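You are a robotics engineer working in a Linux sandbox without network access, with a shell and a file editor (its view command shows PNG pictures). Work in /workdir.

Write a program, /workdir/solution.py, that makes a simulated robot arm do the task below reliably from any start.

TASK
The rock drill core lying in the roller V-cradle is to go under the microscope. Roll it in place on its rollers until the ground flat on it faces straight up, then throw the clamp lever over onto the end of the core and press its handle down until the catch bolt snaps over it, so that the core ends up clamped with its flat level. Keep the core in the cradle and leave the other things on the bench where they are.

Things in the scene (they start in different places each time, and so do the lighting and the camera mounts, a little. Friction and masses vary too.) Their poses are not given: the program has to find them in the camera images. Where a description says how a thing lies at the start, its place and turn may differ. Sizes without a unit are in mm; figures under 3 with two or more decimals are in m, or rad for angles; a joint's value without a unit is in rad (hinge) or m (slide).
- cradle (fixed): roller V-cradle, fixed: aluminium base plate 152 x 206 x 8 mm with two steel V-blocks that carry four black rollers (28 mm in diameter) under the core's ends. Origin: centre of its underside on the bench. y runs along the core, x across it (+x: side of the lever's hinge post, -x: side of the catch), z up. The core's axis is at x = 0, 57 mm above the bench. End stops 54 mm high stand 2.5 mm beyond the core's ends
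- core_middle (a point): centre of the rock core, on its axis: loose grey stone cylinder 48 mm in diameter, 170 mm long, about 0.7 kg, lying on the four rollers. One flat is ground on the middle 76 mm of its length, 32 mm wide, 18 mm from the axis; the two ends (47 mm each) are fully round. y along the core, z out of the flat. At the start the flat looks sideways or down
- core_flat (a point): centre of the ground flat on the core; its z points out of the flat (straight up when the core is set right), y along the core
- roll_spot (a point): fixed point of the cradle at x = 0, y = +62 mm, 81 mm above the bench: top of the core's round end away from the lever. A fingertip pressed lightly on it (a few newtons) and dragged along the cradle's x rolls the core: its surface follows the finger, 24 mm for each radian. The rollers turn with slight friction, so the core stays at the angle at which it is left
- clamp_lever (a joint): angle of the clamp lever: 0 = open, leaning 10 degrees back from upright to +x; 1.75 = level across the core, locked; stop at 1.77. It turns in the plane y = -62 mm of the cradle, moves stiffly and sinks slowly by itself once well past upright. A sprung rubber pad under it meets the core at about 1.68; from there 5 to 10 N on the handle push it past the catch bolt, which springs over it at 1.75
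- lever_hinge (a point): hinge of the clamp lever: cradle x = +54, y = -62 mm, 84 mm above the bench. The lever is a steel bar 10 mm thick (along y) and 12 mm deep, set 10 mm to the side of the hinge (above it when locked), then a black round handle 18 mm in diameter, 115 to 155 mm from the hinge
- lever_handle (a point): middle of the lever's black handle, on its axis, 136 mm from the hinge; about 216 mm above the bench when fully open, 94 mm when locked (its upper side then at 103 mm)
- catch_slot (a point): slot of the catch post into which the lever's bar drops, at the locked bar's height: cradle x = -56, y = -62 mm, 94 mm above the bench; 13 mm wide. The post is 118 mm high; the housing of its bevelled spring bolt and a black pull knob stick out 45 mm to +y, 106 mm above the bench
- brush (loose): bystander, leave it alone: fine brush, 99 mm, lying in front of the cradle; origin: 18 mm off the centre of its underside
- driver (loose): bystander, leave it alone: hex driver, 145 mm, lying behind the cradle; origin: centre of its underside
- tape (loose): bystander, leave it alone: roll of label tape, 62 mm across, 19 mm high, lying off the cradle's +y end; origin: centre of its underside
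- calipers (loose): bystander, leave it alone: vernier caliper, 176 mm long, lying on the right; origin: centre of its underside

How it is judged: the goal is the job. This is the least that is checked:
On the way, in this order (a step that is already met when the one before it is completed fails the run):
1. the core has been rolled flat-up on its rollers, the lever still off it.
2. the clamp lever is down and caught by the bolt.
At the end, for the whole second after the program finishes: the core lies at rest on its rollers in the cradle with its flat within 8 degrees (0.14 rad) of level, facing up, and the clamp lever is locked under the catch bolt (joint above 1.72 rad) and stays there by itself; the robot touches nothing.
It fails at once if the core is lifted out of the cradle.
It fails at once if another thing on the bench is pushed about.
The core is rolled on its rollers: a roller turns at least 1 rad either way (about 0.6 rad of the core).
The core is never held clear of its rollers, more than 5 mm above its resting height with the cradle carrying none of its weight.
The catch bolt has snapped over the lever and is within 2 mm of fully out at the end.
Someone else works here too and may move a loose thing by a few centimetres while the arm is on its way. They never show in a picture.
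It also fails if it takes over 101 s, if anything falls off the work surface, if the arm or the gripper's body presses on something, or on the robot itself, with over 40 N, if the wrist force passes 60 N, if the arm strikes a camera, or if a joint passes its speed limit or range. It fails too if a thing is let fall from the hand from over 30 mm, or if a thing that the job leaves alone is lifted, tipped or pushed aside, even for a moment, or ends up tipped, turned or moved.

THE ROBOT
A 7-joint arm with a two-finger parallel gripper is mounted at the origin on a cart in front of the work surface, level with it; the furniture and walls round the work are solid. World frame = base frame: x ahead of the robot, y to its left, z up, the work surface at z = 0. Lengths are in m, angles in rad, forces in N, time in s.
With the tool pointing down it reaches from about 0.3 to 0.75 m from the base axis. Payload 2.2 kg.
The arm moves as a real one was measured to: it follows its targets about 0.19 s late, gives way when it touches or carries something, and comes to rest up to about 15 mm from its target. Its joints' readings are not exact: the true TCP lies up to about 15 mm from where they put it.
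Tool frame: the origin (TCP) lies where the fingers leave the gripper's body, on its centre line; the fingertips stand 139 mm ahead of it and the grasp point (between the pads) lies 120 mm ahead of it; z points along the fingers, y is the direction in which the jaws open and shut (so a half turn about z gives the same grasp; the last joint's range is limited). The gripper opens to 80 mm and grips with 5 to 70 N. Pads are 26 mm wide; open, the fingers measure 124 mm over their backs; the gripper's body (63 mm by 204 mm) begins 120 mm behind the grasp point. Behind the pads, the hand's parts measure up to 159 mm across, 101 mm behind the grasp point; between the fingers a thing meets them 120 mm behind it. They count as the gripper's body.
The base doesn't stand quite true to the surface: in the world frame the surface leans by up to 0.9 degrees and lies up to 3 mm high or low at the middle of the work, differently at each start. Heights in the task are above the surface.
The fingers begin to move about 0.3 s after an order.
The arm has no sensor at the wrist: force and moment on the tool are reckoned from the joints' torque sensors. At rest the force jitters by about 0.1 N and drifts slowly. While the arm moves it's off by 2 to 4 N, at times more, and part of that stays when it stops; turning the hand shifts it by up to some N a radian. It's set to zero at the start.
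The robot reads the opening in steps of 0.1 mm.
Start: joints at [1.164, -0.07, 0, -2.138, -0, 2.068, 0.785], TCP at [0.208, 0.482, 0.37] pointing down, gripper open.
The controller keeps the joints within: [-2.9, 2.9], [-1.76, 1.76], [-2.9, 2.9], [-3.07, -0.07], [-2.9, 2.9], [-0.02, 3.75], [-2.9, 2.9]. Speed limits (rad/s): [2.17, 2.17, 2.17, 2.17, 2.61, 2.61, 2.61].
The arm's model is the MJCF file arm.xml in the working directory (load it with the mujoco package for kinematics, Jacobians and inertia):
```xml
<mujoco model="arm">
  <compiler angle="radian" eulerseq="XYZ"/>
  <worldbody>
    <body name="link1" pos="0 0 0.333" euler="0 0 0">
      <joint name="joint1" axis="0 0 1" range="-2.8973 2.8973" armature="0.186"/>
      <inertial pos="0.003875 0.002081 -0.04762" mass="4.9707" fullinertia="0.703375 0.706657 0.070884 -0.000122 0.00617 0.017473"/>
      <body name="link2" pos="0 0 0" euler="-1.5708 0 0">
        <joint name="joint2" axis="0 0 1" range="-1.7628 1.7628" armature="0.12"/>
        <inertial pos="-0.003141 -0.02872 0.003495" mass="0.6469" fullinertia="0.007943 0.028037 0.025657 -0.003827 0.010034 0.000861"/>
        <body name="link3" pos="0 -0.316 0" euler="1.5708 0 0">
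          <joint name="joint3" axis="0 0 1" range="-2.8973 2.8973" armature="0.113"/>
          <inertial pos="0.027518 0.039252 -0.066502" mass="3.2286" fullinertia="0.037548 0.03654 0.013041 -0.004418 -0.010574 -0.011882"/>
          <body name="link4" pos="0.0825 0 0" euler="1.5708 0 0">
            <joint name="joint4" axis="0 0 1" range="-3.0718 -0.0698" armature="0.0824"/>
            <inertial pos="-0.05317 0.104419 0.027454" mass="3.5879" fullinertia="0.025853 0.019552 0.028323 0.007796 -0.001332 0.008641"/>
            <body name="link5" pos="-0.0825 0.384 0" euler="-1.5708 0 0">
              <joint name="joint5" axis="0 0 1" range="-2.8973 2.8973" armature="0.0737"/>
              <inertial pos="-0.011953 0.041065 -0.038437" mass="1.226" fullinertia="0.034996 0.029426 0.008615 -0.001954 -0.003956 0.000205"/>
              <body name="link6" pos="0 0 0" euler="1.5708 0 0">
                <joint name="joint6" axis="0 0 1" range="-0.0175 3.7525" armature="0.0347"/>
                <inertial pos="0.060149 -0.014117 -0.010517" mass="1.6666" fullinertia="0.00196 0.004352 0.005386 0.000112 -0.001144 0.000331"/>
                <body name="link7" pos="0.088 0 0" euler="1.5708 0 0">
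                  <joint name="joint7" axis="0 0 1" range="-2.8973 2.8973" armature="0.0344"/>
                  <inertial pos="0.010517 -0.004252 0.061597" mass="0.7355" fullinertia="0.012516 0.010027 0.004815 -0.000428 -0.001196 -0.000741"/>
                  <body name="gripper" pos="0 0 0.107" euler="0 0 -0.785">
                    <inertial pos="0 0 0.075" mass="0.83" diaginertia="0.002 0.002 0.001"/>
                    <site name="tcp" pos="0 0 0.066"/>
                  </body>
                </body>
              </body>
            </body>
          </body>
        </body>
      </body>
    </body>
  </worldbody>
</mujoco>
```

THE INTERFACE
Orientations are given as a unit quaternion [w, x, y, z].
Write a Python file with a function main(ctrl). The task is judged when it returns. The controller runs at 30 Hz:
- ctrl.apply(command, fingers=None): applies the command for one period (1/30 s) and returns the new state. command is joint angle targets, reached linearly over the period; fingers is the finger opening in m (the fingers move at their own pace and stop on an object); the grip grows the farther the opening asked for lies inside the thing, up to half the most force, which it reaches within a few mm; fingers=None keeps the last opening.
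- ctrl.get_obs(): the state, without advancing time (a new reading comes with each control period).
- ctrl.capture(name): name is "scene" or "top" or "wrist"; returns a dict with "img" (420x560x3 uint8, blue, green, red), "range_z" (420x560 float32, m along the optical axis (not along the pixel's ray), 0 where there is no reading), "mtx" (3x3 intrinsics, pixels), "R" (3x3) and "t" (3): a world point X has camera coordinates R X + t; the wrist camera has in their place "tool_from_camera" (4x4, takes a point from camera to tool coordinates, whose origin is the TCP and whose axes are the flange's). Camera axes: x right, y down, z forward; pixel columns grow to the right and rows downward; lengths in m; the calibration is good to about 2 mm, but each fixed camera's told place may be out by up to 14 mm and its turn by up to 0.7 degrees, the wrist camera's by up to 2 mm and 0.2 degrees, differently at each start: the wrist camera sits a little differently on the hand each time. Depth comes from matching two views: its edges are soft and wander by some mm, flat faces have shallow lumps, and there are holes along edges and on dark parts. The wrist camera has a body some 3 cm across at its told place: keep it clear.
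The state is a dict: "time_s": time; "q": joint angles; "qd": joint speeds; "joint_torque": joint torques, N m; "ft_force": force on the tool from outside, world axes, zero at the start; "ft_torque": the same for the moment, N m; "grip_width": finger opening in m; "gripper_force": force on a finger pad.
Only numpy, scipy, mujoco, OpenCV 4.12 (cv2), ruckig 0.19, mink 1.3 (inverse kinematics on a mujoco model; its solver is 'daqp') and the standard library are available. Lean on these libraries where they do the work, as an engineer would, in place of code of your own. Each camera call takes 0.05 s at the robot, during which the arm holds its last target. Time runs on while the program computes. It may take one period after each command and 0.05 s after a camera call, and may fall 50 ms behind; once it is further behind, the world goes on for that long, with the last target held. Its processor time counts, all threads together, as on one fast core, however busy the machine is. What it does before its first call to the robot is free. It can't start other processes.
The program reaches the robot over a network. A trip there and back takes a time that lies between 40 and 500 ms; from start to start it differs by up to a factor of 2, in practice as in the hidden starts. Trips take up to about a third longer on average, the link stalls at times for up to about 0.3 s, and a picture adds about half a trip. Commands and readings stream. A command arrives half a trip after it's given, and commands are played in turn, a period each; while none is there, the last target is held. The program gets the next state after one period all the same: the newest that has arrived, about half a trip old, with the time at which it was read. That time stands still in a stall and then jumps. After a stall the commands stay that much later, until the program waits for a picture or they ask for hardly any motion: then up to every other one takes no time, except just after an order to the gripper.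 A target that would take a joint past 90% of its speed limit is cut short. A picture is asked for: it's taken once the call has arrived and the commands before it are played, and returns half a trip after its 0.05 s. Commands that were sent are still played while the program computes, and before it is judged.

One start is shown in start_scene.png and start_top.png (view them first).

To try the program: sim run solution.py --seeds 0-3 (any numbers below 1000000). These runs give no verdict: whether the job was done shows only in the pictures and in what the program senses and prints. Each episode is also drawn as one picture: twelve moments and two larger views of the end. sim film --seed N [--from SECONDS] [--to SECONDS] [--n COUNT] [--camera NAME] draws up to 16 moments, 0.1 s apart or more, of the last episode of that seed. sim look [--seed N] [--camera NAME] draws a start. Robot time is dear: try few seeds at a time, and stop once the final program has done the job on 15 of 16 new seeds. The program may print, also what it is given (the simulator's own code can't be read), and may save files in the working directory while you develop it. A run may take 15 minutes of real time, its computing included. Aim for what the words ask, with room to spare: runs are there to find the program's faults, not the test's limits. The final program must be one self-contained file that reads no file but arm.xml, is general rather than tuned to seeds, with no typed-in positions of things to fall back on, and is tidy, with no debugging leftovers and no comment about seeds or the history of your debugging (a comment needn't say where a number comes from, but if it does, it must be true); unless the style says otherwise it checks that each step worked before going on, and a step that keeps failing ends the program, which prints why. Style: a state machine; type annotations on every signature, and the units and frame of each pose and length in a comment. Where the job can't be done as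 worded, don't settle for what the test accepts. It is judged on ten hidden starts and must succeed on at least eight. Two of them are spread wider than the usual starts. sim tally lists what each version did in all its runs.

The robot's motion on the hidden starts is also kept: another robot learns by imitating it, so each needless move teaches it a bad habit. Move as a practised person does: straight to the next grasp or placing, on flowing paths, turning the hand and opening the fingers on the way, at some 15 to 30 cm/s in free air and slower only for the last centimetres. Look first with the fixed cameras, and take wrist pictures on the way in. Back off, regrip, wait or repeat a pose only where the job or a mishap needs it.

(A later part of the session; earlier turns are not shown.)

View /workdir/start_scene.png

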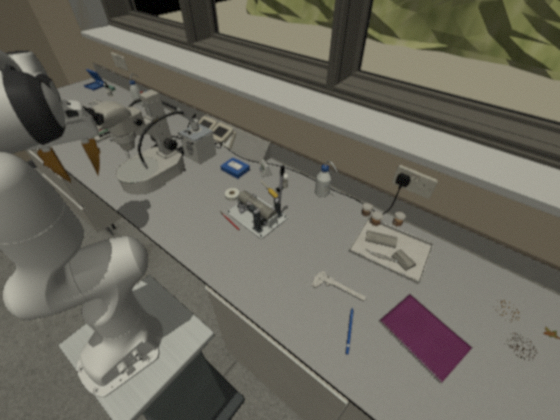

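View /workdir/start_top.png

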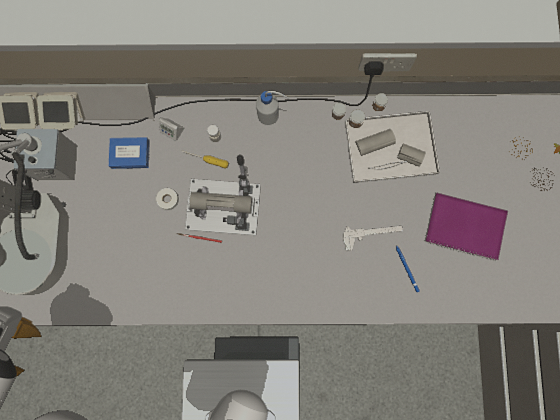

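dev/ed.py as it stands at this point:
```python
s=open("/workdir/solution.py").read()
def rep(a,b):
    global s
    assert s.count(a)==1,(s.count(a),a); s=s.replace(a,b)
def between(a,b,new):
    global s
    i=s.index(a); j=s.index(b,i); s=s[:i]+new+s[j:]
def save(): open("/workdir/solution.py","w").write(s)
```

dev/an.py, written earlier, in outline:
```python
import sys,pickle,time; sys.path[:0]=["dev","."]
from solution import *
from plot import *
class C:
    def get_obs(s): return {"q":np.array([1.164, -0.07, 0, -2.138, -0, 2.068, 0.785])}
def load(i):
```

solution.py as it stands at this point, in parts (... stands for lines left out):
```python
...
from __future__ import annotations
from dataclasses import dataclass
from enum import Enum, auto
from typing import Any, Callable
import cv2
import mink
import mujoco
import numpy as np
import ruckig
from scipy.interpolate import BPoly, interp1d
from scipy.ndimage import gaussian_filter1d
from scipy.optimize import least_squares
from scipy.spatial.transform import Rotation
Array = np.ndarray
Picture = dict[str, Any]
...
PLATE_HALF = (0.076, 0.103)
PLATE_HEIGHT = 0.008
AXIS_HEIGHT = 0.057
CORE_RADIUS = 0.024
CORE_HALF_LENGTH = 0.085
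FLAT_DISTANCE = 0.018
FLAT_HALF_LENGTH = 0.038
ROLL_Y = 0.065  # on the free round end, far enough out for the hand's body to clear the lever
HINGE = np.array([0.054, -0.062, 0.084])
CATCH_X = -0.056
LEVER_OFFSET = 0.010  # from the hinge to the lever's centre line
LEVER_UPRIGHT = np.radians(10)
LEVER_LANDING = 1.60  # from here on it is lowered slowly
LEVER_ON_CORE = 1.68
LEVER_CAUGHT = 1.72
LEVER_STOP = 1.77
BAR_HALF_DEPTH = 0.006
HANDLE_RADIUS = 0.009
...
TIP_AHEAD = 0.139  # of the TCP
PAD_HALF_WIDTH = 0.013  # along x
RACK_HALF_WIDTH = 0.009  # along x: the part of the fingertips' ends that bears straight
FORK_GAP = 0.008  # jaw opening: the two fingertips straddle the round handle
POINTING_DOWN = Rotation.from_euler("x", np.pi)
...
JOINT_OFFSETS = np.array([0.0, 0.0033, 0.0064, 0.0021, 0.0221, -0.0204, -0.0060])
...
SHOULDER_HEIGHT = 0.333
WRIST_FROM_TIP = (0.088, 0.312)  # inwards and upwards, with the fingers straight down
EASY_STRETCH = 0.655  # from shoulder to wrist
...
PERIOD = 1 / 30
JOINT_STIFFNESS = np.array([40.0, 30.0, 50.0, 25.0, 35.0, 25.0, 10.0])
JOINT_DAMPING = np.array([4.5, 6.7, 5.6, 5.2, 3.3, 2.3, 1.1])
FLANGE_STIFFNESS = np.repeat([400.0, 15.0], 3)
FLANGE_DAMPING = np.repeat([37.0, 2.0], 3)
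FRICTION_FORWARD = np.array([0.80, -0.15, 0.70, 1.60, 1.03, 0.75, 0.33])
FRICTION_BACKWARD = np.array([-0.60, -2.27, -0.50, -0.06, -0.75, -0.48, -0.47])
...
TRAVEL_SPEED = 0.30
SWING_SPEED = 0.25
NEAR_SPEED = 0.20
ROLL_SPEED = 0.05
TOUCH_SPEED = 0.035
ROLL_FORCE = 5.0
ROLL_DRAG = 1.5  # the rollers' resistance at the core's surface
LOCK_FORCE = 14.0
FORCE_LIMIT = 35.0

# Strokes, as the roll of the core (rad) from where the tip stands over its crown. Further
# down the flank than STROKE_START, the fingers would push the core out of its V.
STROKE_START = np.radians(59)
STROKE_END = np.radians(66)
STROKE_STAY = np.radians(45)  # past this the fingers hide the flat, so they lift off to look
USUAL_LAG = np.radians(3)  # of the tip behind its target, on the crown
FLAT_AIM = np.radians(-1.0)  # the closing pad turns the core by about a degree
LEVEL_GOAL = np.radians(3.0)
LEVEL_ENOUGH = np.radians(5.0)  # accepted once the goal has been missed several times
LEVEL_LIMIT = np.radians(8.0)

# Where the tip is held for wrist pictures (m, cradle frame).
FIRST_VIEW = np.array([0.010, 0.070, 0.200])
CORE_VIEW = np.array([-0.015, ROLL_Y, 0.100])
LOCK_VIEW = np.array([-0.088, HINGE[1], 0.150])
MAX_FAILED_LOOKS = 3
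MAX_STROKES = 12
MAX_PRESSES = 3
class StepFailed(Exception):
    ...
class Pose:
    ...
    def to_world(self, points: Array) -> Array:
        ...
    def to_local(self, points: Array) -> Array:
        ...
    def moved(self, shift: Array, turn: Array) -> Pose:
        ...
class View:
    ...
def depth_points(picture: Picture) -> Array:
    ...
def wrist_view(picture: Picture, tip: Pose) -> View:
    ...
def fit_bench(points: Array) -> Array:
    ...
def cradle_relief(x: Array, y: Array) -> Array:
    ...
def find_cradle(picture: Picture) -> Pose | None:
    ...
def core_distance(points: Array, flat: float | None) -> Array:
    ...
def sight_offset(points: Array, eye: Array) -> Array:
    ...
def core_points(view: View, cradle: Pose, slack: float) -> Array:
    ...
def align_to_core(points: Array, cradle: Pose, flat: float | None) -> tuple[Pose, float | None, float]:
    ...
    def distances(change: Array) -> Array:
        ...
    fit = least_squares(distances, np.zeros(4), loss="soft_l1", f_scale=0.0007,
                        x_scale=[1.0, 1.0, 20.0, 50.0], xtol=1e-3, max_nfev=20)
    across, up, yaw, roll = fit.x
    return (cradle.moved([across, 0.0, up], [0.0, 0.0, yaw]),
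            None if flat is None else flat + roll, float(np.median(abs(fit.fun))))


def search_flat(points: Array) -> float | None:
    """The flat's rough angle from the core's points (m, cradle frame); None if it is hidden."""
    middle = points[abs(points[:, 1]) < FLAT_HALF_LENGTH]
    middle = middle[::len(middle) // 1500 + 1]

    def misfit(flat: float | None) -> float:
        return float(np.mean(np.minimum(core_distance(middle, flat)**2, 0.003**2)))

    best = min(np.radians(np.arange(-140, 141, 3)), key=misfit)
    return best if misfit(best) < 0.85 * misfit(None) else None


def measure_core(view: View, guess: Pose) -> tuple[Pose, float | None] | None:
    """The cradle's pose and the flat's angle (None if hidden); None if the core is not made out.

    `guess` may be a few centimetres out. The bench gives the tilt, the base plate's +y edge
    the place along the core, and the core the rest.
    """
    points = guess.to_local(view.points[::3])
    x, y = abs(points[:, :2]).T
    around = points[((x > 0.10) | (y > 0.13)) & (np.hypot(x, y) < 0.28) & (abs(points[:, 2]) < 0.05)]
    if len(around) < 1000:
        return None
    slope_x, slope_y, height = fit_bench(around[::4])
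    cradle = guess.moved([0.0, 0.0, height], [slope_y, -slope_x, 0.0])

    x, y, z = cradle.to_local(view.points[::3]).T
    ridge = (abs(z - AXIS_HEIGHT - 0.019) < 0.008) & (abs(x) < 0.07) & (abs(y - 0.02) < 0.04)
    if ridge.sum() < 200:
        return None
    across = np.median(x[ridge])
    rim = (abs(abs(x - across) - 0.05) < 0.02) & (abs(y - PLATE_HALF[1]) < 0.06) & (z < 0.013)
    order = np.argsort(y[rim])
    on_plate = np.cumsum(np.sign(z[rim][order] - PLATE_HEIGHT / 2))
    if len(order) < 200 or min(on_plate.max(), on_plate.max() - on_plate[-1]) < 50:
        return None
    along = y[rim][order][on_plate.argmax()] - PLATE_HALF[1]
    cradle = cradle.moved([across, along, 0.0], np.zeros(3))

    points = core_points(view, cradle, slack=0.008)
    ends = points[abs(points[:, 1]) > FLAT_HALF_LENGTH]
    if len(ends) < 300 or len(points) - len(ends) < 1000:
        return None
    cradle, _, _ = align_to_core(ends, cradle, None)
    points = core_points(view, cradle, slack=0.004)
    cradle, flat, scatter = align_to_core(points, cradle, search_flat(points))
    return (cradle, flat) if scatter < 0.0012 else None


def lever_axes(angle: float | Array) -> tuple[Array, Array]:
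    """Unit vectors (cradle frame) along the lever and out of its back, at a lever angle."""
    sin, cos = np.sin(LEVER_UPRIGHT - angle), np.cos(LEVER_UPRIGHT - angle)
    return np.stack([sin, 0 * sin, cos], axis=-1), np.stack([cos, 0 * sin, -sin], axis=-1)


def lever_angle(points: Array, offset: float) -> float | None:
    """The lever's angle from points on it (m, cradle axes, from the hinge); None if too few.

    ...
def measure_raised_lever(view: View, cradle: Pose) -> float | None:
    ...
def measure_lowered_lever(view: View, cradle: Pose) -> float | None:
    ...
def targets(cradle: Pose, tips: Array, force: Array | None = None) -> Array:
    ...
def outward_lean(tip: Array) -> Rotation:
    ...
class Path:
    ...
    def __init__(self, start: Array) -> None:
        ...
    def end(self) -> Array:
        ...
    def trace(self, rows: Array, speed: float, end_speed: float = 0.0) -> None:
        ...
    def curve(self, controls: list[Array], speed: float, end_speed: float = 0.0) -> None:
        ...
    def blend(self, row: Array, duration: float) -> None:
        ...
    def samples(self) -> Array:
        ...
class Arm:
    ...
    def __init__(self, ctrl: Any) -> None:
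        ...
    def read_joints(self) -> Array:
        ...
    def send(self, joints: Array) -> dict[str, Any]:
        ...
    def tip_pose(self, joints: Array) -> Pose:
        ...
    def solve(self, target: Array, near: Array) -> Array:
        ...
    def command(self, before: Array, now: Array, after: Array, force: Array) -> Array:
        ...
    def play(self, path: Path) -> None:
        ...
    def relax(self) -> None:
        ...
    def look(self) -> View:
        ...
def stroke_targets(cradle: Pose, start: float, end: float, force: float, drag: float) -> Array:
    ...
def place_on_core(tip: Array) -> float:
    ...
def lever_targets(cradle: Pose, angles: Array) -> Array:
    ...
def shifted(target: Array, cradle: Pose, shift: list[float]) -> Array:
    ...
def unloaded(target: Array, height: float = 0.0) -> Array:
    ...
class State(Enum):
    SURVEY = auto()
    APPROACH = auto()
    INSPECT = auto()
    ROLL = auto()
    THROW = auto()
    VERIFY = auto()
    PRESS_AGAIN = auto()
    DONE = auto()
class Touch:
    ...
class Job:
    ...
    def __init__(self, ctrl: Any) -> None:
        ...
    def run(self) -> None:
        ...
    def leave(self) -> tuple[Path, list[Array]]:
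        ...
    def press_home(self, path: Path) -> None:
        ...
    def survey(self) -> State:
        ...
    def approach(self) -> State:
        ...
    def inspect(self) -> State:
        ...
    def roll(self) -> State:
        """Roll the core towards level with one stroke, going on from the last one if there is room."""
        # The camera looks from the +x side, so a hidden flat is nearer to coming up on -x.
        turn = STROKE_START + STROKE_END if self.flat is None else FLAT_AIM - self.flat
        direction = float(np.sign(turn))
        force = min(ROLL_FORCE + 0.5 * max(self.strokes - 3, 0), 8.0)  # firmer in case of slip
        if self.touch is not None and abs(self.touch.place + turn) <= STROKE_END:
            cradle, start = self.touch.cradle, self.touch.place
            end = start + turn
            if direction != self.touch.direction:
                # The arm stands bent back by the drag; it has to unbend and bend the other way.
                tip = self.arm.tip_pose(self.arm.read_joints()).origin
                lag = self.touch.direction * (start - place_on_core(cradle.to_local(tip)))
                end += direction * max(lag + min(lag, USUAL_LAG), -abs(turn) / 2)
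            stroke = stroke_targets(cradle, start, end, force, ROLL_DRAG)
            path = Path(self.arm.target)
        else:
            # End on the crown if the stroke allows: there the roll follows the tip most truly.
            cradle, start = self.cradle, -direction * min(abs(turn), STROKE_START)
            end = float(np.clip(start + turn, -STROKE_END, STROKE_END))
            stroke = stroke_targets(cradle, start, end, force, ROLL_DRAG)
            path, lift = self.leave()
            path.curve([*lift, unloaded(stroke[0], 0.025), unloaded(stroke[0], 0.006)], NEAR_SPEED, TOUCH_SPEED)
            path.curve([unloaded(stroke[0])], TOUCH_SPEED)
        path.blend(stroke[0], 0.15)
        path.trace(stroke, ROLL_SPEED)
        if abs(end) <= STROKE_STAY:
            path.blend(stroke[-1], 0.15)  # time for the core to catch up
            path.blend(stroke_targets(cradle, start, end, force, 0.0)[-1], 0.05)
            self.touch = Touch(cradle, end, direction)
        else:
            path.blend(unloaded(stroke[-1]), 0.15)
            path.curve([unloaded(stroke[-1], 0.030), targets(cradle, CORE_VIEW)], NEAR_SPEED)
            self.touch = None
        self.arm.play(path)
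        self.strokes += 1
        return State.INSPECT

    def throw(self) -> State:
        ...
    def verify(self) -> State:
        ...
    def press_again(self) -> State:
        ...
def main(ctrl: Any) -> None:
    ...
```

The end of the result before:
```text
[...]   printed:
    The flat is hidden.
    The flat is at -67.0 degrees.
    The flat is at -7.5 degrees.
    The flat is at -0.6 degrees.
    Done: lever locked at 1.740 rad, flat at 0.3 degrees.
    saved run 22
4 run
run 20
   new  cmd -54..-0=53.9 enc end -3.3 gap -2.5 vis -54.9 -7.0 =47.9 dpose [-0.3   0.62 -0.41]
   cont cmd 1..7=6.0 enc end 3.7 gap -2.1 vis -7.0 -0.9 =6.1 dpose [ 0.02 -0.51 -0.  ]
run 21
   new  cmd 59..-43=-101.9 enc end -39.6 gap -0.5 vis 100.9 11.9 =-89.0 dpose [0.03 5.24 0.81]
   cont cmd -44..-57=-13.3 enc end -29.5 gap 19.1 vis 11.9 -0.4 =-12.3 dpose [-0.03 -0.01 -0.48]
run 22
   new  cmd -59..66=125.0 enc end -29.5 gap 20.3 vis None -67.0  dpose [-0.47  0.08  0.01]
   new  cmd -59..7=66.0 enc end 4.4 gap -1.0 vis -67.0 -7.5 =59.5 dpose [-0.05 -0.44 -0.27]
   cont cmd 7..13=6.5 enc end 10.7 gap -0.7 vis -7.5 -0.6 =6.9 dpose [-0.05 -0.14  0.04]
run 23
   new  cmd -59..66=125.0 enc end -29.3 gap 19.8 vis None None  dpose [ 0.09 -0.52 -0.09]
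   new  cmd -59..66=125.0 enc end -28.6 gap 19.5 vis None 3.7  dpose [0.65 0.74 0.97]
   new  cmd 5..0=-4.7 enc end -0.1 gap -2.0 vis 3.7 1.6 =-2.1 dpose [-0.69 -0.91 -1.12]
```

```bash
cd /workdir/dev; python - <<'E'
from ed import *
rep('''        # The camera looks from the +x side, so a hidden flat is nearer to coming up on -x.
        turn = STROKE_START + STROKE_END if self.flat is None else FLAT_AIM - self.flat
''','''        if self.flat is not None:
            turn = FLAT_AIM - self.flat
        else:
            # The camera looks from the +x side, so a hidden flat is nearer to coming up on -x.
            # If it is still hidden after a full stroke, it lies only just out of sight.
            turn = JUST_HIDDEN if self.strokes else STROKE_START + STROKE_END
''')
rep('''            end = float(np.clip(start + turn, -STROKE_END, STROKE_END))
''','''            loss = np.interp(abs(start), [np.radians(38), STROKE_START], [0.0, FLANK_LOSS])
            end = float(np.clip(start + turn + direction * loss, -STROKE_END, STROKE_END))
''')
rep("USUAL_LAG =","FLANK_LOSS = np.radians(5.5)  # roll lost while the fingertips take hold at STROKE_START\nJUST_HIDDEN = np.radians(95)\nUSUAL_LAG =")
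between("    points = core_points(view, cradle, slack=0.008)","def lever_axes",'''    points = core_points(view, cradle, slack=0.008)
    ends = points[abs(points[:, 1]) > FLAT_HALF_LENGTH]
    if len(ends) < 300:
        return None
    cradle, _, _ = align_to_core(ends, cradle, None)
    points = core_points(view, cradle, slack=0.004)
    middle = points[abs(points[:, 1]) < FLAT_HALF_LENGTH]
    if len(middle) < 1000:
        return None
    cradle, flat, scatter = align_to_core(points, cradle, search_flat(middle))
    return (cradle, flat) if scatter < 0.0012 else None


''')
rep('''def search_flat(points: Array) -> float | None:
    """The flat's rough angle from the core's points (m, cradle frame); None if it is hidden."""
    middle = points[abs(points[:, 1]) < FLAT_HALF_LENGTH]
''','''def search_flat(middle: Array) -> float | None:
    """The flat's rough angle from points on the core's middle (m, cradle frame); None if hidden."""
''')
save()
E
cd ..; cat solution.py
cat > dev/t4.py <<'E'
from an import *
rng=np.random.default_rng(0); bad=0;none=0;n=0;tm=[]
for i in range(8,24):
    d=load(i); c=[c for c in d["pics"] if c["name"]=="wrist"][0]; v=view(c); cr,fl=measure_core(v,c["g"])
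    for _ in range(12):
        g=Pose(np.r_[cr.origin[:2]+rng.uniform(-.035,.035,2),rng.uniform(-.01,.01)],Rotation.from_euler("z",cr.rotation.as_rotvec()[2]+rng.uniform(-.14,.14)))
        t=time.time(); m=measure_core(v,g); tm.append(time.time()-t); n+=1
        if m is None: none+=1; print(i,"none",cr.to_local(g.origin)*1e3); continue
        e=cr.to_local(m[0].to_world(np.array([0,.065,0])))*1e3-[0,65,0]
        if abs(e[0])>1.5 or abs(e[1])>7 or (fl is None)!=(m[1] is None) or (fl and abs(fl-m[1])>.1): bad+=1; print(i,e,fl,m[1],"yaw",np.degrees((cr.rotation.inv()*g.rotation).as_rotvec()[2]))
print(n,none,bad,max(tm))
E
OMP_NUM_THREADS=1 python dev/t4.py
```

```text
"""Roll a drill core flat-up in its roller cradle, then lock the clamp lever over it.

Units are m, rad, N and s throughout. Frames:
  world   the robot's base frame, as the joint readings place things in it;
  cradle  origin under the cradle's centre, x towards the hinge post, y along the core, z up;
  tool    z along the fingers, y along the jaws; the wrist camera sits on its +x side.
The "tip" is the point midway between the fingertips. The flat's angle is measured about the
cradle's y axis: 0 is straight up, positive leans towards the cradle's +x.
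"""
from __future__ import annotations

from dataclasses import dataclass
from enum import Enum, auto
from typing import Any, Callable

import cv2
import mink
import mujoco
import numpy as np
import ruckig
from scipy.interpolate import BPoly, interp1d
from scipy.ndimage import gaussian_filter1d
from scipy.optimize import least_squares
from scipy.spatial.transform import Rotation

Array = np.ndarray
Picture = dict[str, Any]

# The cradle and the core (m, cradle frame; lever angles in rad).
PLATE_HALF = (0.076, 0.103)
PLATE_HEIGHT = 0.008
AXIS_HEIGHT = 0.057
CORE_RADIUS = 0.024
CORE_HALF_LENGTH = 0.085
FLAT_DISTANCE = 0.018
FLAT_HALF_LENGTH = 0.038
ROLL_Y = 0.065  # on the free round end, far enough out for the hand's body to clear the lever
HINGE = np.array([0.054, -0.062, 0.084])
CATCH_X = -0.056
LEVER_OFFSET = 0.010  # from the hinge to the lever's centre line
LEVER_UPRIGHT = np.radians(10)
LEVER_LANDING = 1.60  # from here on it is lowered slowly
LEVER_ON_CORE = 1.68
LEVER_CAUGHT = 1.72
LEVER_STOP = 1.77
BAR_HALF_DEPTH = 0.006
HANDLE_RADIUS = 0.009

# The hand (m, tool frame).
TIP_AHEAD = 0.139  # of the TCP
PAD_HALF_WIDTH = 0.013  # along x
RACK_HALF_WIDTH = 0.009  # along x: the part of the fingertips' ends that bears straight
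FORK_GAP = 0.008  # jaw opening: the two fingertips straddle the round handle
POINTING_DOWN = Rotation.from_euler("x", np.pi)

# True joint angles less their readings (rad), fitted to wrist pictures of the fixed cradle
# taken from many poses. Those pictures cannot show the first joint's.
JOINT_OFFSETS = np.array([0.0, 0.0033, 0.0064, 0.0021, 0.0221, -0.0204, -0.0060])

# The arm's reach (m), in the vertical plane through its base and the tip.
SHOULDER_HEIGHT = 0.333
WRIST_FROM_TIP = (0.088, 0.312)  # inwards and upwards, with the fingers straight down
EASY_STRETCH = 0.655  # from shoulder to wrist

# The arm's response, fitted to logged moves: joint springs and dampers (N m/rad, N m s/rad),
# Cartesian ones at the flange (three of translation, three of rotation), and the torque
# (N m) at which each joint slides forwards and backwards.
PERIOD = 1 / 30
JOINT_STIFFNESS = np.array([40.0, 30.0, 50.0, 25.0, 35.0, 25.0, 10.0])
JOINT_DAMPING = np.array([4.5, 6.7, 5.6, 5.2, 3.3, 2.3, 1.1])
FLANGE_STIFFNESS = np.repeat([400.0, 15.0], 3)
FLANGE_DAMPING = np.repeat([37.0, 2.0], 3)
FRICTION_FORWARD = np.array([0.80, -0.15, 0.70, 1.60, 1.03, 0.75, 0.33])
FRICTION_BACKWARD = np.array([-0.60, -2.27, -0.50, -0.06, -0.75, -0.48, -0.47])

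# Speeds of the tip (m/s) and forces (N).
TRAVEL_SPEED = 0.30
SWING_SPEED = 0.25
NEAR_SPEED = 0.20
ROLL_SPEED = 0.05
TOUCH_SPEED = 0.035
ROLL_FORCE = 5.0
ROLL_DRAG = 1.5  # the rollers' resistance at the core's surface
LOCK_FORCE = 14.0
FORCE_LIMIT = 35.0

# Strokes, as the roll of the core (rad) from where the tip stands over its crown. Further
# down the flank than STROKE_START, the fingers would push the core out of its V.
STROKE_START = np.radians(59)
STROKE_END = np.radians(66)
STROKE_STAY = np.radians(45)  # past this the fingers hide the flat, so they lift off to look
FLANK_LOSS = np.radians(5.5)  # roll lost while the fingertips take hold at STROKE_START
JUST_HIDDEN = np.radians(95)
USUAL_LAG = np.radians(3)  # of the tip behind its target, on the crown
FLAT_AIM = np.radians(-1.0)  # the closing pad turns the core by about a degree
LEVEL_GOAL = np.radians(3.0)
LEVEL_ENOUGH = np.radians(5.0)  # accepted once the goal has been missed several times
LEVEL_LIMIT = np.radians(8.0)

# Where the tip is held for wrist pictures (m, cradle frame).
FIRST_VIEW = np.array([0.010, 0.070, 0.200])
CORE_VIEW = np.array([-0.015, ROLL_Y, 0.100])
LOCK_VIEW = np.array([-0.088, HINGE[1], 0.150])

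MAX_FAILED_LOOKS = 3
MAX_STROKES = 12
MAX_PRESSES = 3


class StepFailed(Exception):
    """A step cannot be completed; the message says why."""


@dataclass(frozen=True)
class Pose:
    """A frame's origin (m) and orientation in the world frame."""

    origin: Array
    rotation: Rotation

    def to_world(self, points: Array) -> Array:
        return points @ self.rotation.as_matrix().T + self.origin

    def to_local(self, points: Array) -> Array:
        return (points - self.origin) @ self.rotation.as_matrix()

    def moved(self, shift: Array, turn: Array) -> Pose:
        """This frame shifted (m) and turned (rotation vector, rad), both in its own axes."""
        return Pose(self.to_world(np.asarray(shift)), self.rotation * Rotation.from_rotvec(turn))


# ---------------------------------------------------------------- perception


@dataclass(frozen=True)
class View:
    """A wrist picture as points, with the place of the camera (m, world frame)."""

    points: Array
    eye: Array


def depth_points(picture: Picture) -> Array:
    """Each pixel's point (m, camera frame), rows x columns x 3; zero where there is no reading."""
    depth, matrix = picture["range_z"], picture["mtx"]
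    rows, columns = np.indices(depth.shape, dtype=np.float32)
    return np.dstack([(columns - matrix[0, 2]) / matrix[0, 0] * depth,
                      (rows - matrix[1, 2]) / matrix[1, 1] * depth, depth])


def wrist_view(picture: Picture, tip: Pose) -> View:
    """The points of a picture taken with the tip at `tip`, less the fingers and their blur."""
    mount = picture["tool_from_camera"]
    eye = mount[:3, 3] - [0.0, 0.0, TIP_AHEAD]  # m, tool axes, from the tip
    points = depth_points(picture) @ mount[:3, :3].T + eye
    seen = picture["range_z"] > 0
    fingers = seen & (points[..., 2] < 0) & (abs(points[..., 0]) < 0.03) & (abs(points[..., 1]) < 0.06)
    blurred = cv2.dilate(fingers.astype(np.uint8), np.ones((17, 17), np.uint8))
    return View(tip.to_world(points[seen & (blurred == 0)]), tip.to_world(eye))


def fit_bench(points: Array) -> Array:
    """(a, b, c) of the near-level plane z = a x + b y + c on which most points (m) lie."""
    design = np.column_stack([points[:, :2], np.ones(len(points))])
    plane = np.array([0.0, 0.0, np.median(points[:, 2])])
    for gate in (0.02, 0.01, 0.005, 0.003):
        near = abs(points[:, 2] - design @ plane) < gate
        plane = np.linalg.lstsq(design[near], points[near, 2], rcond=None)[0]
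    return plane


def cradle_relief(x: Array, y: Array) -> Array:
    """Rough height (m) of the loaded cradle over the points (x, y) (m, cradle frame)."""
    core = AXIS_HEIGHT + np.sqrt(np.maximum(CORE_RADIUS**2 - x**2, 0))
    return np.select(
        [(abs(x - CATCH_X) < 0.011) & (abs(y + 0.052) < 0.027),
         (abs(x - HINGE[0]) < 0.012) & (abs(y - HINGE[1]) < 0.014),
         (abs(x) < CORE_RADIUS) & (abs(y) < CORE_HALF_LENGTH),
         (abs(x) < 0.045) & (abs(abs(y) - 0.058) < 0.014),
         (abs(x) < PLATE_HALF[0]) & (abs(y) < PLATE_HALF[1])],
        [0.11, 0.09, core, 0.046, PLATE_HEIGHT]).astype(np.float32)


def find_cradle(picture: Picture) -> Pose | None:
    """The cradle's rough pose, by matching its relief to a fixed camera's height map."""
    corner, cell, shape = np.array([0.25, -0.55]), 0.005, (120, 220)  # the bench in reach (m, world)
    points = (depth_points(picture)[picture["range_z"] > 0] - picture["t"]) @ picture["R"]
    index = np.floor((points[:, :2] - corner) / cell).astype(int)
    inside = ((index >= 0) & (index < shape)).all(axis=1)
    points, index = points[inside], index[inside]
    plane = fit_bench(points[::5])
    heights = np.full(shape, -1, np.float32)
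    above = points[:, 2] - points[:, :2] @ plane[:2] - plane[2]
    np.maximum.at(heights, tuple(index.T), np.clip(above, 0, 0.12))
    for _ in range(4):
        heights = np.where(heights < 0, cv2.dilate(heights, np.ones((3, 3))), heights)
    heights = np.maximum(heights, 0)

    half = 22  # cells
    x, y = np.mgrid[-half:half + 1, -half:half + 1] * cell
    matches = []
    for yaw in np.radians(np.arange(-90, 91, 3)):
        cos, sin = np.cos(yaw), np.sin(yaw)
        relief = cv2.GaussianBlur(cradle_relief(cos * x + sin * y, cos * y - sin * x), (0, 0), 1)
        misfit, _, (column, row), _ = cv2.minMaxLoc(cv2.matchTemplate(heights, relief, cv2.TM_SQDIFF))
        matches.append((misfit / (relief**2).sum(), yaw, row, column))
    misfit, yaw, row, column = min(matches)
    if misfit > 0.6:
        return None
    centre = corner + (np.array([row, column]) + half + 0.5) * cell
    return Pose(np.append(centre, 0.0), Rotation.from_euler("z", yaw))


def core_distance(points: Array, flat: float | None) -> Array:
    """Signed distance (m) of points (m, cradle frame) from the core, its flat at angle `flat`."""
    x, z = points[:, 0], points[:, 2] - AXIS_HEIGHT
    distance = np.hypot(x, z) - CORE_RADIUS
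    if flat is None:
        return distance
    ground = np.maximum(distance, x * np.sin(flat) + z * np.cos(flat) - FLAT_DISTANCE)
    return np.where(abs(points[:, 1]) < FLAT_HALF_LENGTH, ground, distance)


def sight_offset(points: Array, eye: Array) -> Array:
    """How far (m, + towards +x) each point's line of sight passes from the core's axis."""
    ray = points[:, ::2] - eye[::2]
    return (ray[:, 0] * (eye[2] - AXIS_HEIGHT) - ray[:, 1] * eye[0]) / np.linalg.norm(ray, axis=1)


def core_points(view: View, cradle: Pose, slack: float) -> Array:
    """Points (m, cradle frame) within `slack` (m) of the core, clear of its blurred edges."""
    points = cradle.to_local(view.points)
    along = abs(points[:, 1])
    points = points[(core_distance(points, None) < slack) & (points[:, 2] > AXIS_HEIGHT)
                    & (along < CORE_HALF_LENGTH - 0.008) & (abs(along - FLAT_HALF_LENGTH) > 0.006)]
    return points[abs(sight_offset(points, cradle.to_local(view.eye))) < CORE_RADIUS - 0.004]


def align_to_core(points: Array, cradle: Pose, flat: float | None) -> tuple[Pose, float | None, float]:
    """Refine the cradle's pose and the flat's angle on `points` (m, cradle frame).

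    Also returns the points' median distance (m) from the fitted core.
    """
    points = points[::len(points) // 2500 + 1]

    def distances(change: Array) -> Array:
        across, up, yaw, roll = change
        moved = points - [across, 0.0, up]
        moved[:, 0] += yaw * moved[:, 1]
        return core_distance(moved, None if flat is None else flat + roll)

    fit = least_squares(distances, np.zeros(4), loss="soft_l1", f_scale=0.0007,
                        x_scale=[1.0, 1.0, 20.0, 50.0], xtol=1e-3, max_nfev=20)
    across, up, yaw, roll = fit.x
    return (cradle.moved([across, 0.0, up], [0.0, 0.0, yaw]),
            None if flat is None else flat + roll, float(np.median(abs(fit.fun))))


def search_flat(middle: Array) -> float | None:
    """The flat's rough angle from points on the core's middle (m, cradle frame); None if hidden."""
    middle = middle[::len(middle) // 1500 + 1]

    def misfit(flat: float | None) -> float:
        return float(np.mean(np.minimum(core_distance(middle, flat)**2, 0.003**2)))

    best = min(np.radians(np.arange(-140, 141, 3)), key=misfit)
    return best if misfit(best) < 0.85 * misfit(None) else None


def measure_core(view: View, guess: Pose) -> tuple[Pose, float | None] | None:
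    """The cradle's pose and the flat's angle (None if hidden); None if the core is not made out.

    `guess` may be a few centimetres out. The bench gives the tilt, the base plate's +y edge
    the place along the core, and the core the rest.
    """
    points = guess.to_local(view.points[::3])
    x, y = abs(points[:, :2]).T
    around = points[((x > 0.10) | (y > 0.13)) & (np.hypot(x, y) < 0.28) & (abs(points[:, 2]) < 0.05)]
    if len(around) < 1000:
        return None
    slope_x, slope_y, height = fit_bench(around[::4])
    cradle = guess.moved([0.0, 0.0, height], [slope_y, -slope_x, 0.0])

    x, y, z = cradle.to_local(view.points[::3]).T
    ridge = (abs(z - AXIS_HEIGHT - 0.019) < 0.008) & (abs(x) < 0.07) & (abs(y - 0.02) < 0.04)
    if ridge.sum() < 200:
        return None
    across = np.median(x[ridge])
    rim = (abs(abs(x - across) - 0.05) < 0.02) & (abs(y - PLATE_HALF[1]) < 0.06) & (z < 0.013)
    order = np.argsort(y[rim])
    on_plate = np.cumsum(np.sign(z[rim][order] - PLATE_HEIGHT / 2))
    if len(order) < 200 or min(on_plate.max(), on_plate.max() - on_plate[-1]) < 50:
        return None
    along = y[rim][order][on_plate.argmax()] - PLATE_HALF[1]
    cradle = cradle.moved([across, along, 0.0], np.zeros(3))

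    points = core_points(view, cradle, slack=0.008)
    ends = points[abs(points[:, 1]) > FLAT_HALF_LENGTH]
    if len(ends) < 300:
        return None
    cradle, _, _ = align_to_core(ends, cradle, None)
    points = core_points(view, cradle, slack=0.004)
    middle = points[abs(points[:, 1]) < FLAT_HALF_LENGTH]
    if len(middle) < 1000:
        return None
    cradle, flat, scatter = align_to_core(points, cradle, search_flat(middle))
    return (cradle, flat) if scatter < 0.0012 else None


def lever_axes(angle: float | Array) -> tuple[Array, Array]:
    """Unit vectors (cradle frame) along the lever and out of its back, at a lever angle."""
    sin, cos = np.sin(LEVER_UPRIGHT - angle), np.cos(LEVER_UPRIGHT - angle)
    return np.stack([sin, 0 * sin, cos], axis=-1), np.stack([cos, 0 * sin, -sin], axis=-1)


def lever_angle(points: Array, offset: float) -> float | None:
    """The lever's angle from points on it (m, cradle axes, from the hinge); None if too few.

    `offset` (m) is how far behind the hinge, across the lever, the surface that was seen lies.
    """
    if len(points) < 40:
        return None
    x, z = points[:, 0], points[:, 2]
    return float(np.median(LEVER_UPRIGHT - np.arctan2(x, z) + np.arcsin(offset / np.hypot(x, z))))


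def measure_raised_lever(view: View, cradle: Pose) -> float | None:
    """The angle of the open lever, seen from the side above its pad."""
    points = cradle.to_local(view.points) - HINGE
    x, y, z = points.T
    return lever_angle(points[(abs(x) < 0.07) & (abs(y) < 0.010) & (z > 0.07) & (z < 0.15)], LEVER_OFFSET)


def measure_lowered_lever(view: View, cradle: Pose) -> float | None:
    """The angle of the lowered lever, from the top of its bar between the pad and the catch."""
    points = cradle.to_local(view.points) - HINGE
    x, y, z = points.T
    bar = (abs(x + 0.080) < 0.016) & (abs(y) < 0.006) & (z > 0.010) & (z < 0.05)
    return lever_angle(points[bar], LEVER_OFFSET + BAR_HALF_DEPTH)


# -------------------------------------------------------------------- motion
# A "target" is a row of nine numbers in the world frame: the tip's position (m), the hand's
< truncated lines 344-442 >
...AD * axes[:, 2], Rotation.from_matrix(axes))

    def solve(self, target: Array, near: Array) -> Array:
        """The joint angles next to `near` that meet a target."""
        axes = (outward_lean(target[:3]) * Rotation.from_rotvec(target[3:6]) * POINTING_DOWN).as_matrix()
        self.reach.set_target(mink.SE3.from_rotation_and_translation(
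            mink.SO3.from_matrix(axes), target[:3] - TIP_AHEAD * axes[:, 2]))
        self.configuration.update(near)
        for _ in range(2):
            step = mink.solve_ik(self.configuration, [self.reach, self.elbow], 1.0, "daqp", limits=self.limits)
            self.configuration.integrate_inplace(step, 1.0)
        if np.linalg.norm(self.reach.compute_error(self.configuration)[:3]) > 0.005:
            raise StepFailed("the path leaves the arm's reach")
        return self.configuration.q.copy()

    def command(self, before: Array, now: Array, after: Array, force: Array) -> Array:
        """The command under which the joints pass these three angles, pressing with `force`."""
        span = FRICTION_FORWARD - FRICTION_BACKWARD
        slide = np.clip((after - now) / 0.001, -0.34, 0.34)  # a reversal takes 1 mrad, or 3 periods
        self.friction = np.clip(self.friction + span * slide, FRICTION_BACKWARD, FRICTION_FORWARD)

        tip = self.tip_pose(now)
        flange_jacobian, tip_jacobian, torque = np.zeros((6, 7)), np.zeros((3, 7)), np.zeros(7)
        mujoco.mj_jacBody(self.model, self.data, flange_jacobian[:3], flange_jacobian[3:], self.flange)
        mujoco.mj_jac(self.model, self.data, tip_jacobian, None, tip.origin, self.flange)
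        mujoco.mj_mulM(self.model, self.data, torque, (after - 2 * now + before) / PERIOD**2)
        stiffness = np.diag(JOINT_STIFFNESS) + flange_jacobian.T * FLANGE_STIFFNESS @ flange_jacobian
        damping = np.diag(JOINT_DAMPING) + flange_jacobian.T * FLANGE_DAMPING @ flange_jacobian
        torque += damping @ (after - before) / (2 * PERIOD) + self.friction + tip_jacobian.T @ force
        return now + np.linalg.solve(stiffness, torque)

    def play(self, path: Path) -> None:
        """Move along a path, watching the force on the hand."""
        before = now = self.joints
        for target in path.samples():
            after = self.solve(target, now)
            state = self.send(self.command(before, now, after, self.target[6:]))
            before, now, self.target = now, after, target
            if np.linalg.norm(state["ft_force"]) > FORCE_LIMIT:
                raise StepFailed("the hand met unexpected resistance")
        self.joints = now

    def relax(self) -> None:
        """Stop pressing on anything, where the arm now stands."""
        for joints in np.linspace(self.sent, self.read_joints(), 15):
            self.send(joints)

    def look(self) -> View:
        """Take a wrist picture from where the last path came to rest."""
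        picture = self.ctrl.capture("wrist")
        return wrist_view(picture, self.tip_pose(self.read_joints()))


def stroke_targets(cradle: Pose, start: float, end: float, force: float, drag: float) -> Array:
    """Targets along which the fingertips roll the core from `start` to `end` (rad from the crown).

    They press with `force` (N) and push along with `drag` (N). Their straight ends run over the
    crown like a rack; beyond it one of their corners rides the core's flank.
    """
    rolled = np.linspace(start, end, 100)
    rack = np.clip(CORE_RADIUS * rolled, -RACK_HALF_WIDTH, RACK_HALF_WIDTH)
    flank = rolled - rack / CORE_RADIUS
    normal = np.column_stack([np.sin(flank), np.zeros_like(flank), np.cos(flank)])
    onward = np.sign(end - start) * np.cross([0.0, 1.0, 0.0], normal)
    tips = [0.0, ROLL_Y, AXIS_HEIGHT] + CORE_RADIUS * normal + np.outer(rack, [1.0, 0.0, 0.0])
    return targets(cradle, tips, force=drag * onward - force * normal)


def place_on_core(tip: Array) -> float:
    """How far (rad from the crown) a stroke has got with the tip at `tip` (m, cradle frame)."""
    rack = np.clip(tip[0], -RACK_HALF_WIDTH, RACK_HALF_WIDTH)
    return float(rack / CORE_RADIUS + np.arctan2(tip[0] - rack, tip[2] - AXIS_HEIGHT))


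def lever_targets(cradle: Pose, angles: Array) -> Array:
    """Targets at which the fingertips bear on the back of the handle, at these lever angles.

    Their corner pushes the upright handle's middle, then works outwards so that they come down
    clear of the catch post.
    """
    along, back = lever_axes(angles)
    radius = np.interp(angles, [0.6, 1.6], [0.138, 0.156])  # m from the hinge
    corner = HINGE + radius[:, None] * along + (LEVER_OFFSET + HANDLE_RADIUS - 0.001) * back
    return targets(cradle, corner + [PAD_HALF_WIDTH, 0.0, 0.0])


def shifted(target: Array, cradle: Pose, shift: list[float]) -> Array:
    """A target moved by `shift` (m, cradle axes)."""
    return np.concatenate([target[:3] + cradle.rotation.apply(shift), target[3:]])


def unloaded(target: Array, height: float = 0.0) -> Array:
    """A target without its force, raised by `height` (m)."""
    return np.concatenate([target[:3] + [0.0, 0.0, height], target[3:6], np.zeros(3)])


# ------------------------------------------------------------- state machine


class State(Enum):
    SURVEY = auto()
    APPROACH = auto()
    INSPECT = auto()
    ROLL = auto()
    THROW = auto()
    VERIFY = auto()
    PRESS_AGAIN = auto()
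    DONE = auto()


@dataclass(frozen=True)
class Touch:
    """The fingertips at rest on the core."""

    cradle: Pose  # as known at touch-down; kept so that a stroke goes on without a jump
    place: float  # rad from the crown
    direction: float  # +1 or -1: the way of the last stroke


class Job:
    """The task's state machine: each state's method acts or checks, and names the next state."""

    def __init__(self, ctrl: Any) -> None:
        self.ctrl = ctrl
        self.arm = Arm(ctrl)
        self.cradle: Pose  # set by SURVEY, refined by each wrist picture
        self.flat: float | None = None  # rad; None while the flat is hidden
        self.lever = 0.0  # rad; taken as fully open until it is seen
        self.touch: Touch | None = None
        self.failed_looks = 0
        self.strokes = 0
        self.presses = 0

    def run(self) -> None:
        steps: dict[State, Callable[[], State]] = {
            State.SURVEY: self.survey, State.APPROACH: self.approach, State.INSPECT: self.inspect,
            State.ROLL: self.roll, State.THROW: self.throw, State.VERIFY: self.verify,
            State.PRESS_AGAIN: self.press_again}
        state = State.SURVEY
        try:
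            while state is not State.DONE:
                state = steps[state]()
        except StepFailed as failure:
            print(f"Stopped in {state.name}: {failure}.")
            self.arm.relax()

    def leave(self) -> tuple[Path, list[Array]]:
        """A new path, and the first control targets of a curve that lifts off the core if on it."""
        path = Path(self.arm.target)
        if self.touch is None:
            return path, []
        self.touch = None
        path.blend(unloaded(path.end), 0.15)
        return path, [unloaded(path.end, 0.035)]

    def press_home(self, path: Path) -> None:
        """Go on from just above the catch: press the handle under the bolt, let go and rise."""
        angles = np.linspace(LEVER_LANDING, LEVER_STOP, 40)
        landing = lever_targets(self.cradle, angles)
        force = LOCK_FORCE + 4.0 * self.presses
        landing[:, 8] = -np.interp(angles, [LEVER_ON_CORE - 0.03, LEVER_STOP], [0.0, force])
        path.trace(landing, TOUCH_SPEED)
        path.blend(path.end, 0.25)  # time for the bolt to spring out
        path.blend(unloaded(path.end), 0.25)
        path.curve([targets(self.cradle, LOCK_VIEW)], NEAR_SPEED)
        self.arm.play(path)
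        self.presses += 1

    def survey(self) -> State:
        """Find the cradle with the fixed cameras."""
        for camera in ("top", "scene", "top"):
            cradle = find_cradle(self.ctrl.capture(camera))
            if cradle is not None:
                self.cradle = cradle
                return State.APPROACH
        raise StepFailed("the fixed cameras do not show the cradle")

    def approach(self) -> State:
        """Bring the hand over the core's free end, turning it and closing the fingers on the way."""
        # After a failed look, stand back so that the fingers hide less.
        view = targets(self.cradle, FIRST_VIEW + self.failed_looks * np.array([-0.025, 0.0, 0.015]))
        path, lift = self.leave()
        path.curve([*lift, view], TRAVEL_SPEED)
        self.arm.play(path)
        return State.INSPECT

    def inspect(self) -> State:
        """Measure the cradle, the flat and the lever, and decide whether the core needs rolling."""
        view = self.arm.look()
        measured = measure_core(view, self.cradle)
        if measured is None:
            self.failed_looks += 1
            if self.failed_looks > MAX_FAILED_LOOKS:
                raise StepFailed("the wrist camera cannot make out the core")
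            return State.APPROACH
        self.cradle, self.flat = measured
        lever = measure_raised_lever(view, self.cradle)
        if lever is not None:
            self.lever = lever
        print("The flat is", "hidden." if self.flat is None else f"at {np.degrees(self.flat):.1f} degrees.")
        tolerance = LEVEL_GOAL if self.strokes < MAX_STROKES // 2 else LEVEL_ENOUGH
        if self.flat is not None and abs(self.flat - FLAT_AIM) < tolerance:
            return State.THROW
        if self.strokes >= MAX_STROKES:
            raise StepFailed(f"the flat is not level after {self.strokes} strokes")
        return State.ROLL

    def roll(self) -> State:
        """Roll the core towards level with one stroke, going on from the last one if there is room."""
        if self.flat is not None:
            turn = FLAT_AIM - self.flat
        else:
            # The camera looks from the +x side, so a hidden flat is nearer to coming up on -x.
            # If it is still hidden after a full stroke, it lies only just out of sight.
            turn = JUST_HIDDEN if self.strokes else STROKE_START + STROKE_END
        direction = float(np.sign(turn))
        force = min(ROLL_FORCE + 0.5 * max(self.strokes - 3, 0), 8.0)  # firmer in case of slip
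        if self.touch is not None and abs(self.touch.place + turn) <= STROKE_END:
            cradle, start = self.touch.cradle, self.touch.place
            end = start + turn
            if direction != self.touch.direction:
                # The arm stands bent back by the drag; it has to unbend and bend the other way.
                tip = self.arm.tip_pose(self.arm.read_joints()).origin
                lag = self.touch.direction * (start - place_on_core(cradle.to_local(tip)))
                end += direction * max(lag + min(lag, USUAL_LAG), -abs(turn) / 2)
            stroke = stroke_targets(cradle, start, end, force, ROLL_DRAG)
            path = Path(self.arm.target)
        else:
            # End on the crown if the stroke allows: there the roll follows the tip most truly.
            cradle, start = self.cradle, -direction * min(abs(turn), STROKE_START)
            loss = np.interp(abs(start), [np.radians(38), STROKE_START], [0.0, FLANK_LOSS])
            end = float(np.clip(start + turn + direction * loss, -STROKE_END, STROKE_END))
            stroke = stroke_targets(cradle, start, end, force, ROLL_DRAG)
            path, lift = self.leave()
            path.curve([*lift, unloaded(stroke[0], 0.025), unloaded(stroke[0], 0.006)], NEAR_SPEED, TOUCH_SPEED)
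            path.curve([unloaded(stroke[0])], TOUCH_SPEED)
        path.blend(stroke[0], 0.15)
        path.trace(stroke, ROLL_SPEED)
        if abs(end) <= STROKE_STAY:
            path.blend(stroke[-1], 0.15)  # time for the core to catch up
            path.blend(stroke_targets(cradle, start, end, force, 0.0)[-1], 0.05)
            self.touch = Touch(cradle, end, direction)
        else:
            path.blend(unloaded(stroke[-1]), 0.15)
            path.curve([unloaded(stroke[-1], 0.030), targets(cradle, CORE_VIEW)], NEAR_SPEED)
            self.touch = None
        self.arm.play(path)
        self.strokes += 1
        return State.INSPECT

    def throw(self) -> State:
        """Come round behind the handle, draw the lever over and press it home, in one move."""
        # Leaning fingers meet the handle's top first, so they start further back.
        lean = outward_lean(lever_targets(self.cradle, np.array([self.lever]))[0, :3]).magnitude()
        arc = lever_targets(self.cradle, np.linspace(self.lever - 0.11 - 0.2 * lean, LEVER_LANDING, 200))
        path, lift = self.leave()
        # Rise first: the hand's body has to pass over the top of the handle.
        above = shifted(unloaded(path.end), self.cradle, [0.030, 0.005, 0.075])
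        beside = shifted(arc[0], self.cradle, [0.040, 0.060, -0.010])
        behind = shifted(arc[0], self.cradle, [0.025, 0.0, -0.005])
        path.curve([*lift, above, beside, behind, arc[0]], SWING_SPEED, 2 * TOUCH_SPEED)
        path.trace(arc, NEAR_SPEED, TOUCH_SPEED)
        self.press_home(path)
        return State.VERIFY

    def verify(self) -> State:
        """With the hand off the lever, see that it stays down and that the flat is still level."""
        view = self.arm.look()
        measured = measure_core(view, self.cradle)
        if measured is not None:
            self.cradle, self.flat = measured
        lever = measure_lowered_lever(view, self.cradle)
        if lever is not None and lever > LEVER_CAUGHT:
            if measured is None or self.flat is None:
                raise StepFailed("the lever is locked, but the flat cannot be made out")
            if abs(self.flat) > LEVEL_LIMIT:
                raise StepFailed(f"the core was clamped with its flat at {np.degrees(self.flat):.1f} degrees")
            print(f"Done: lever locked at {lever:.3f} rad, flat at {np.degrees(self.flat):.1f} degrees.")
            return State.DONE
        if self.presses >= MAX_PRESSES:
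            raise StepFailed(f"the catch does not hold the lever after {self.presses} presses")
        print("The lever is not caught.")
        return State.APPROACH if lever is None else State.PRESS_AGAIN

    def press_again(self) -> State:
        """Press the lowered handle once more, harder."""
        path = Path(self.arm.target)
        path.curve([lever_targets(self.cradle, np.array([LEVER_LANDING]))[0]], NEAR_SPEED, TOUCH_SPEED)
        self.press_home(path)
        return State.VERIFY


def main(ctrl: Any) -> None:
    Job(ctrl).run()
8 [ 0.14 -9.2   0.02] -0.9996488934754169 -1.0309428786769468 yaw 7.713886810333307
9 none [-27.31  32.35  10.37]
19 [-0.12  7.48 -0.01] 0.7307525232854943 0.7361227900713131 yaw -4.82413987183175
23 [ 0.2  -7.04 -0.03] None None yaw 6.725040945399965
23 [ 0.16 -7.33 -0.01] None None yaw 6.6184524809251375
192 1 4 0.03465843200683594
```

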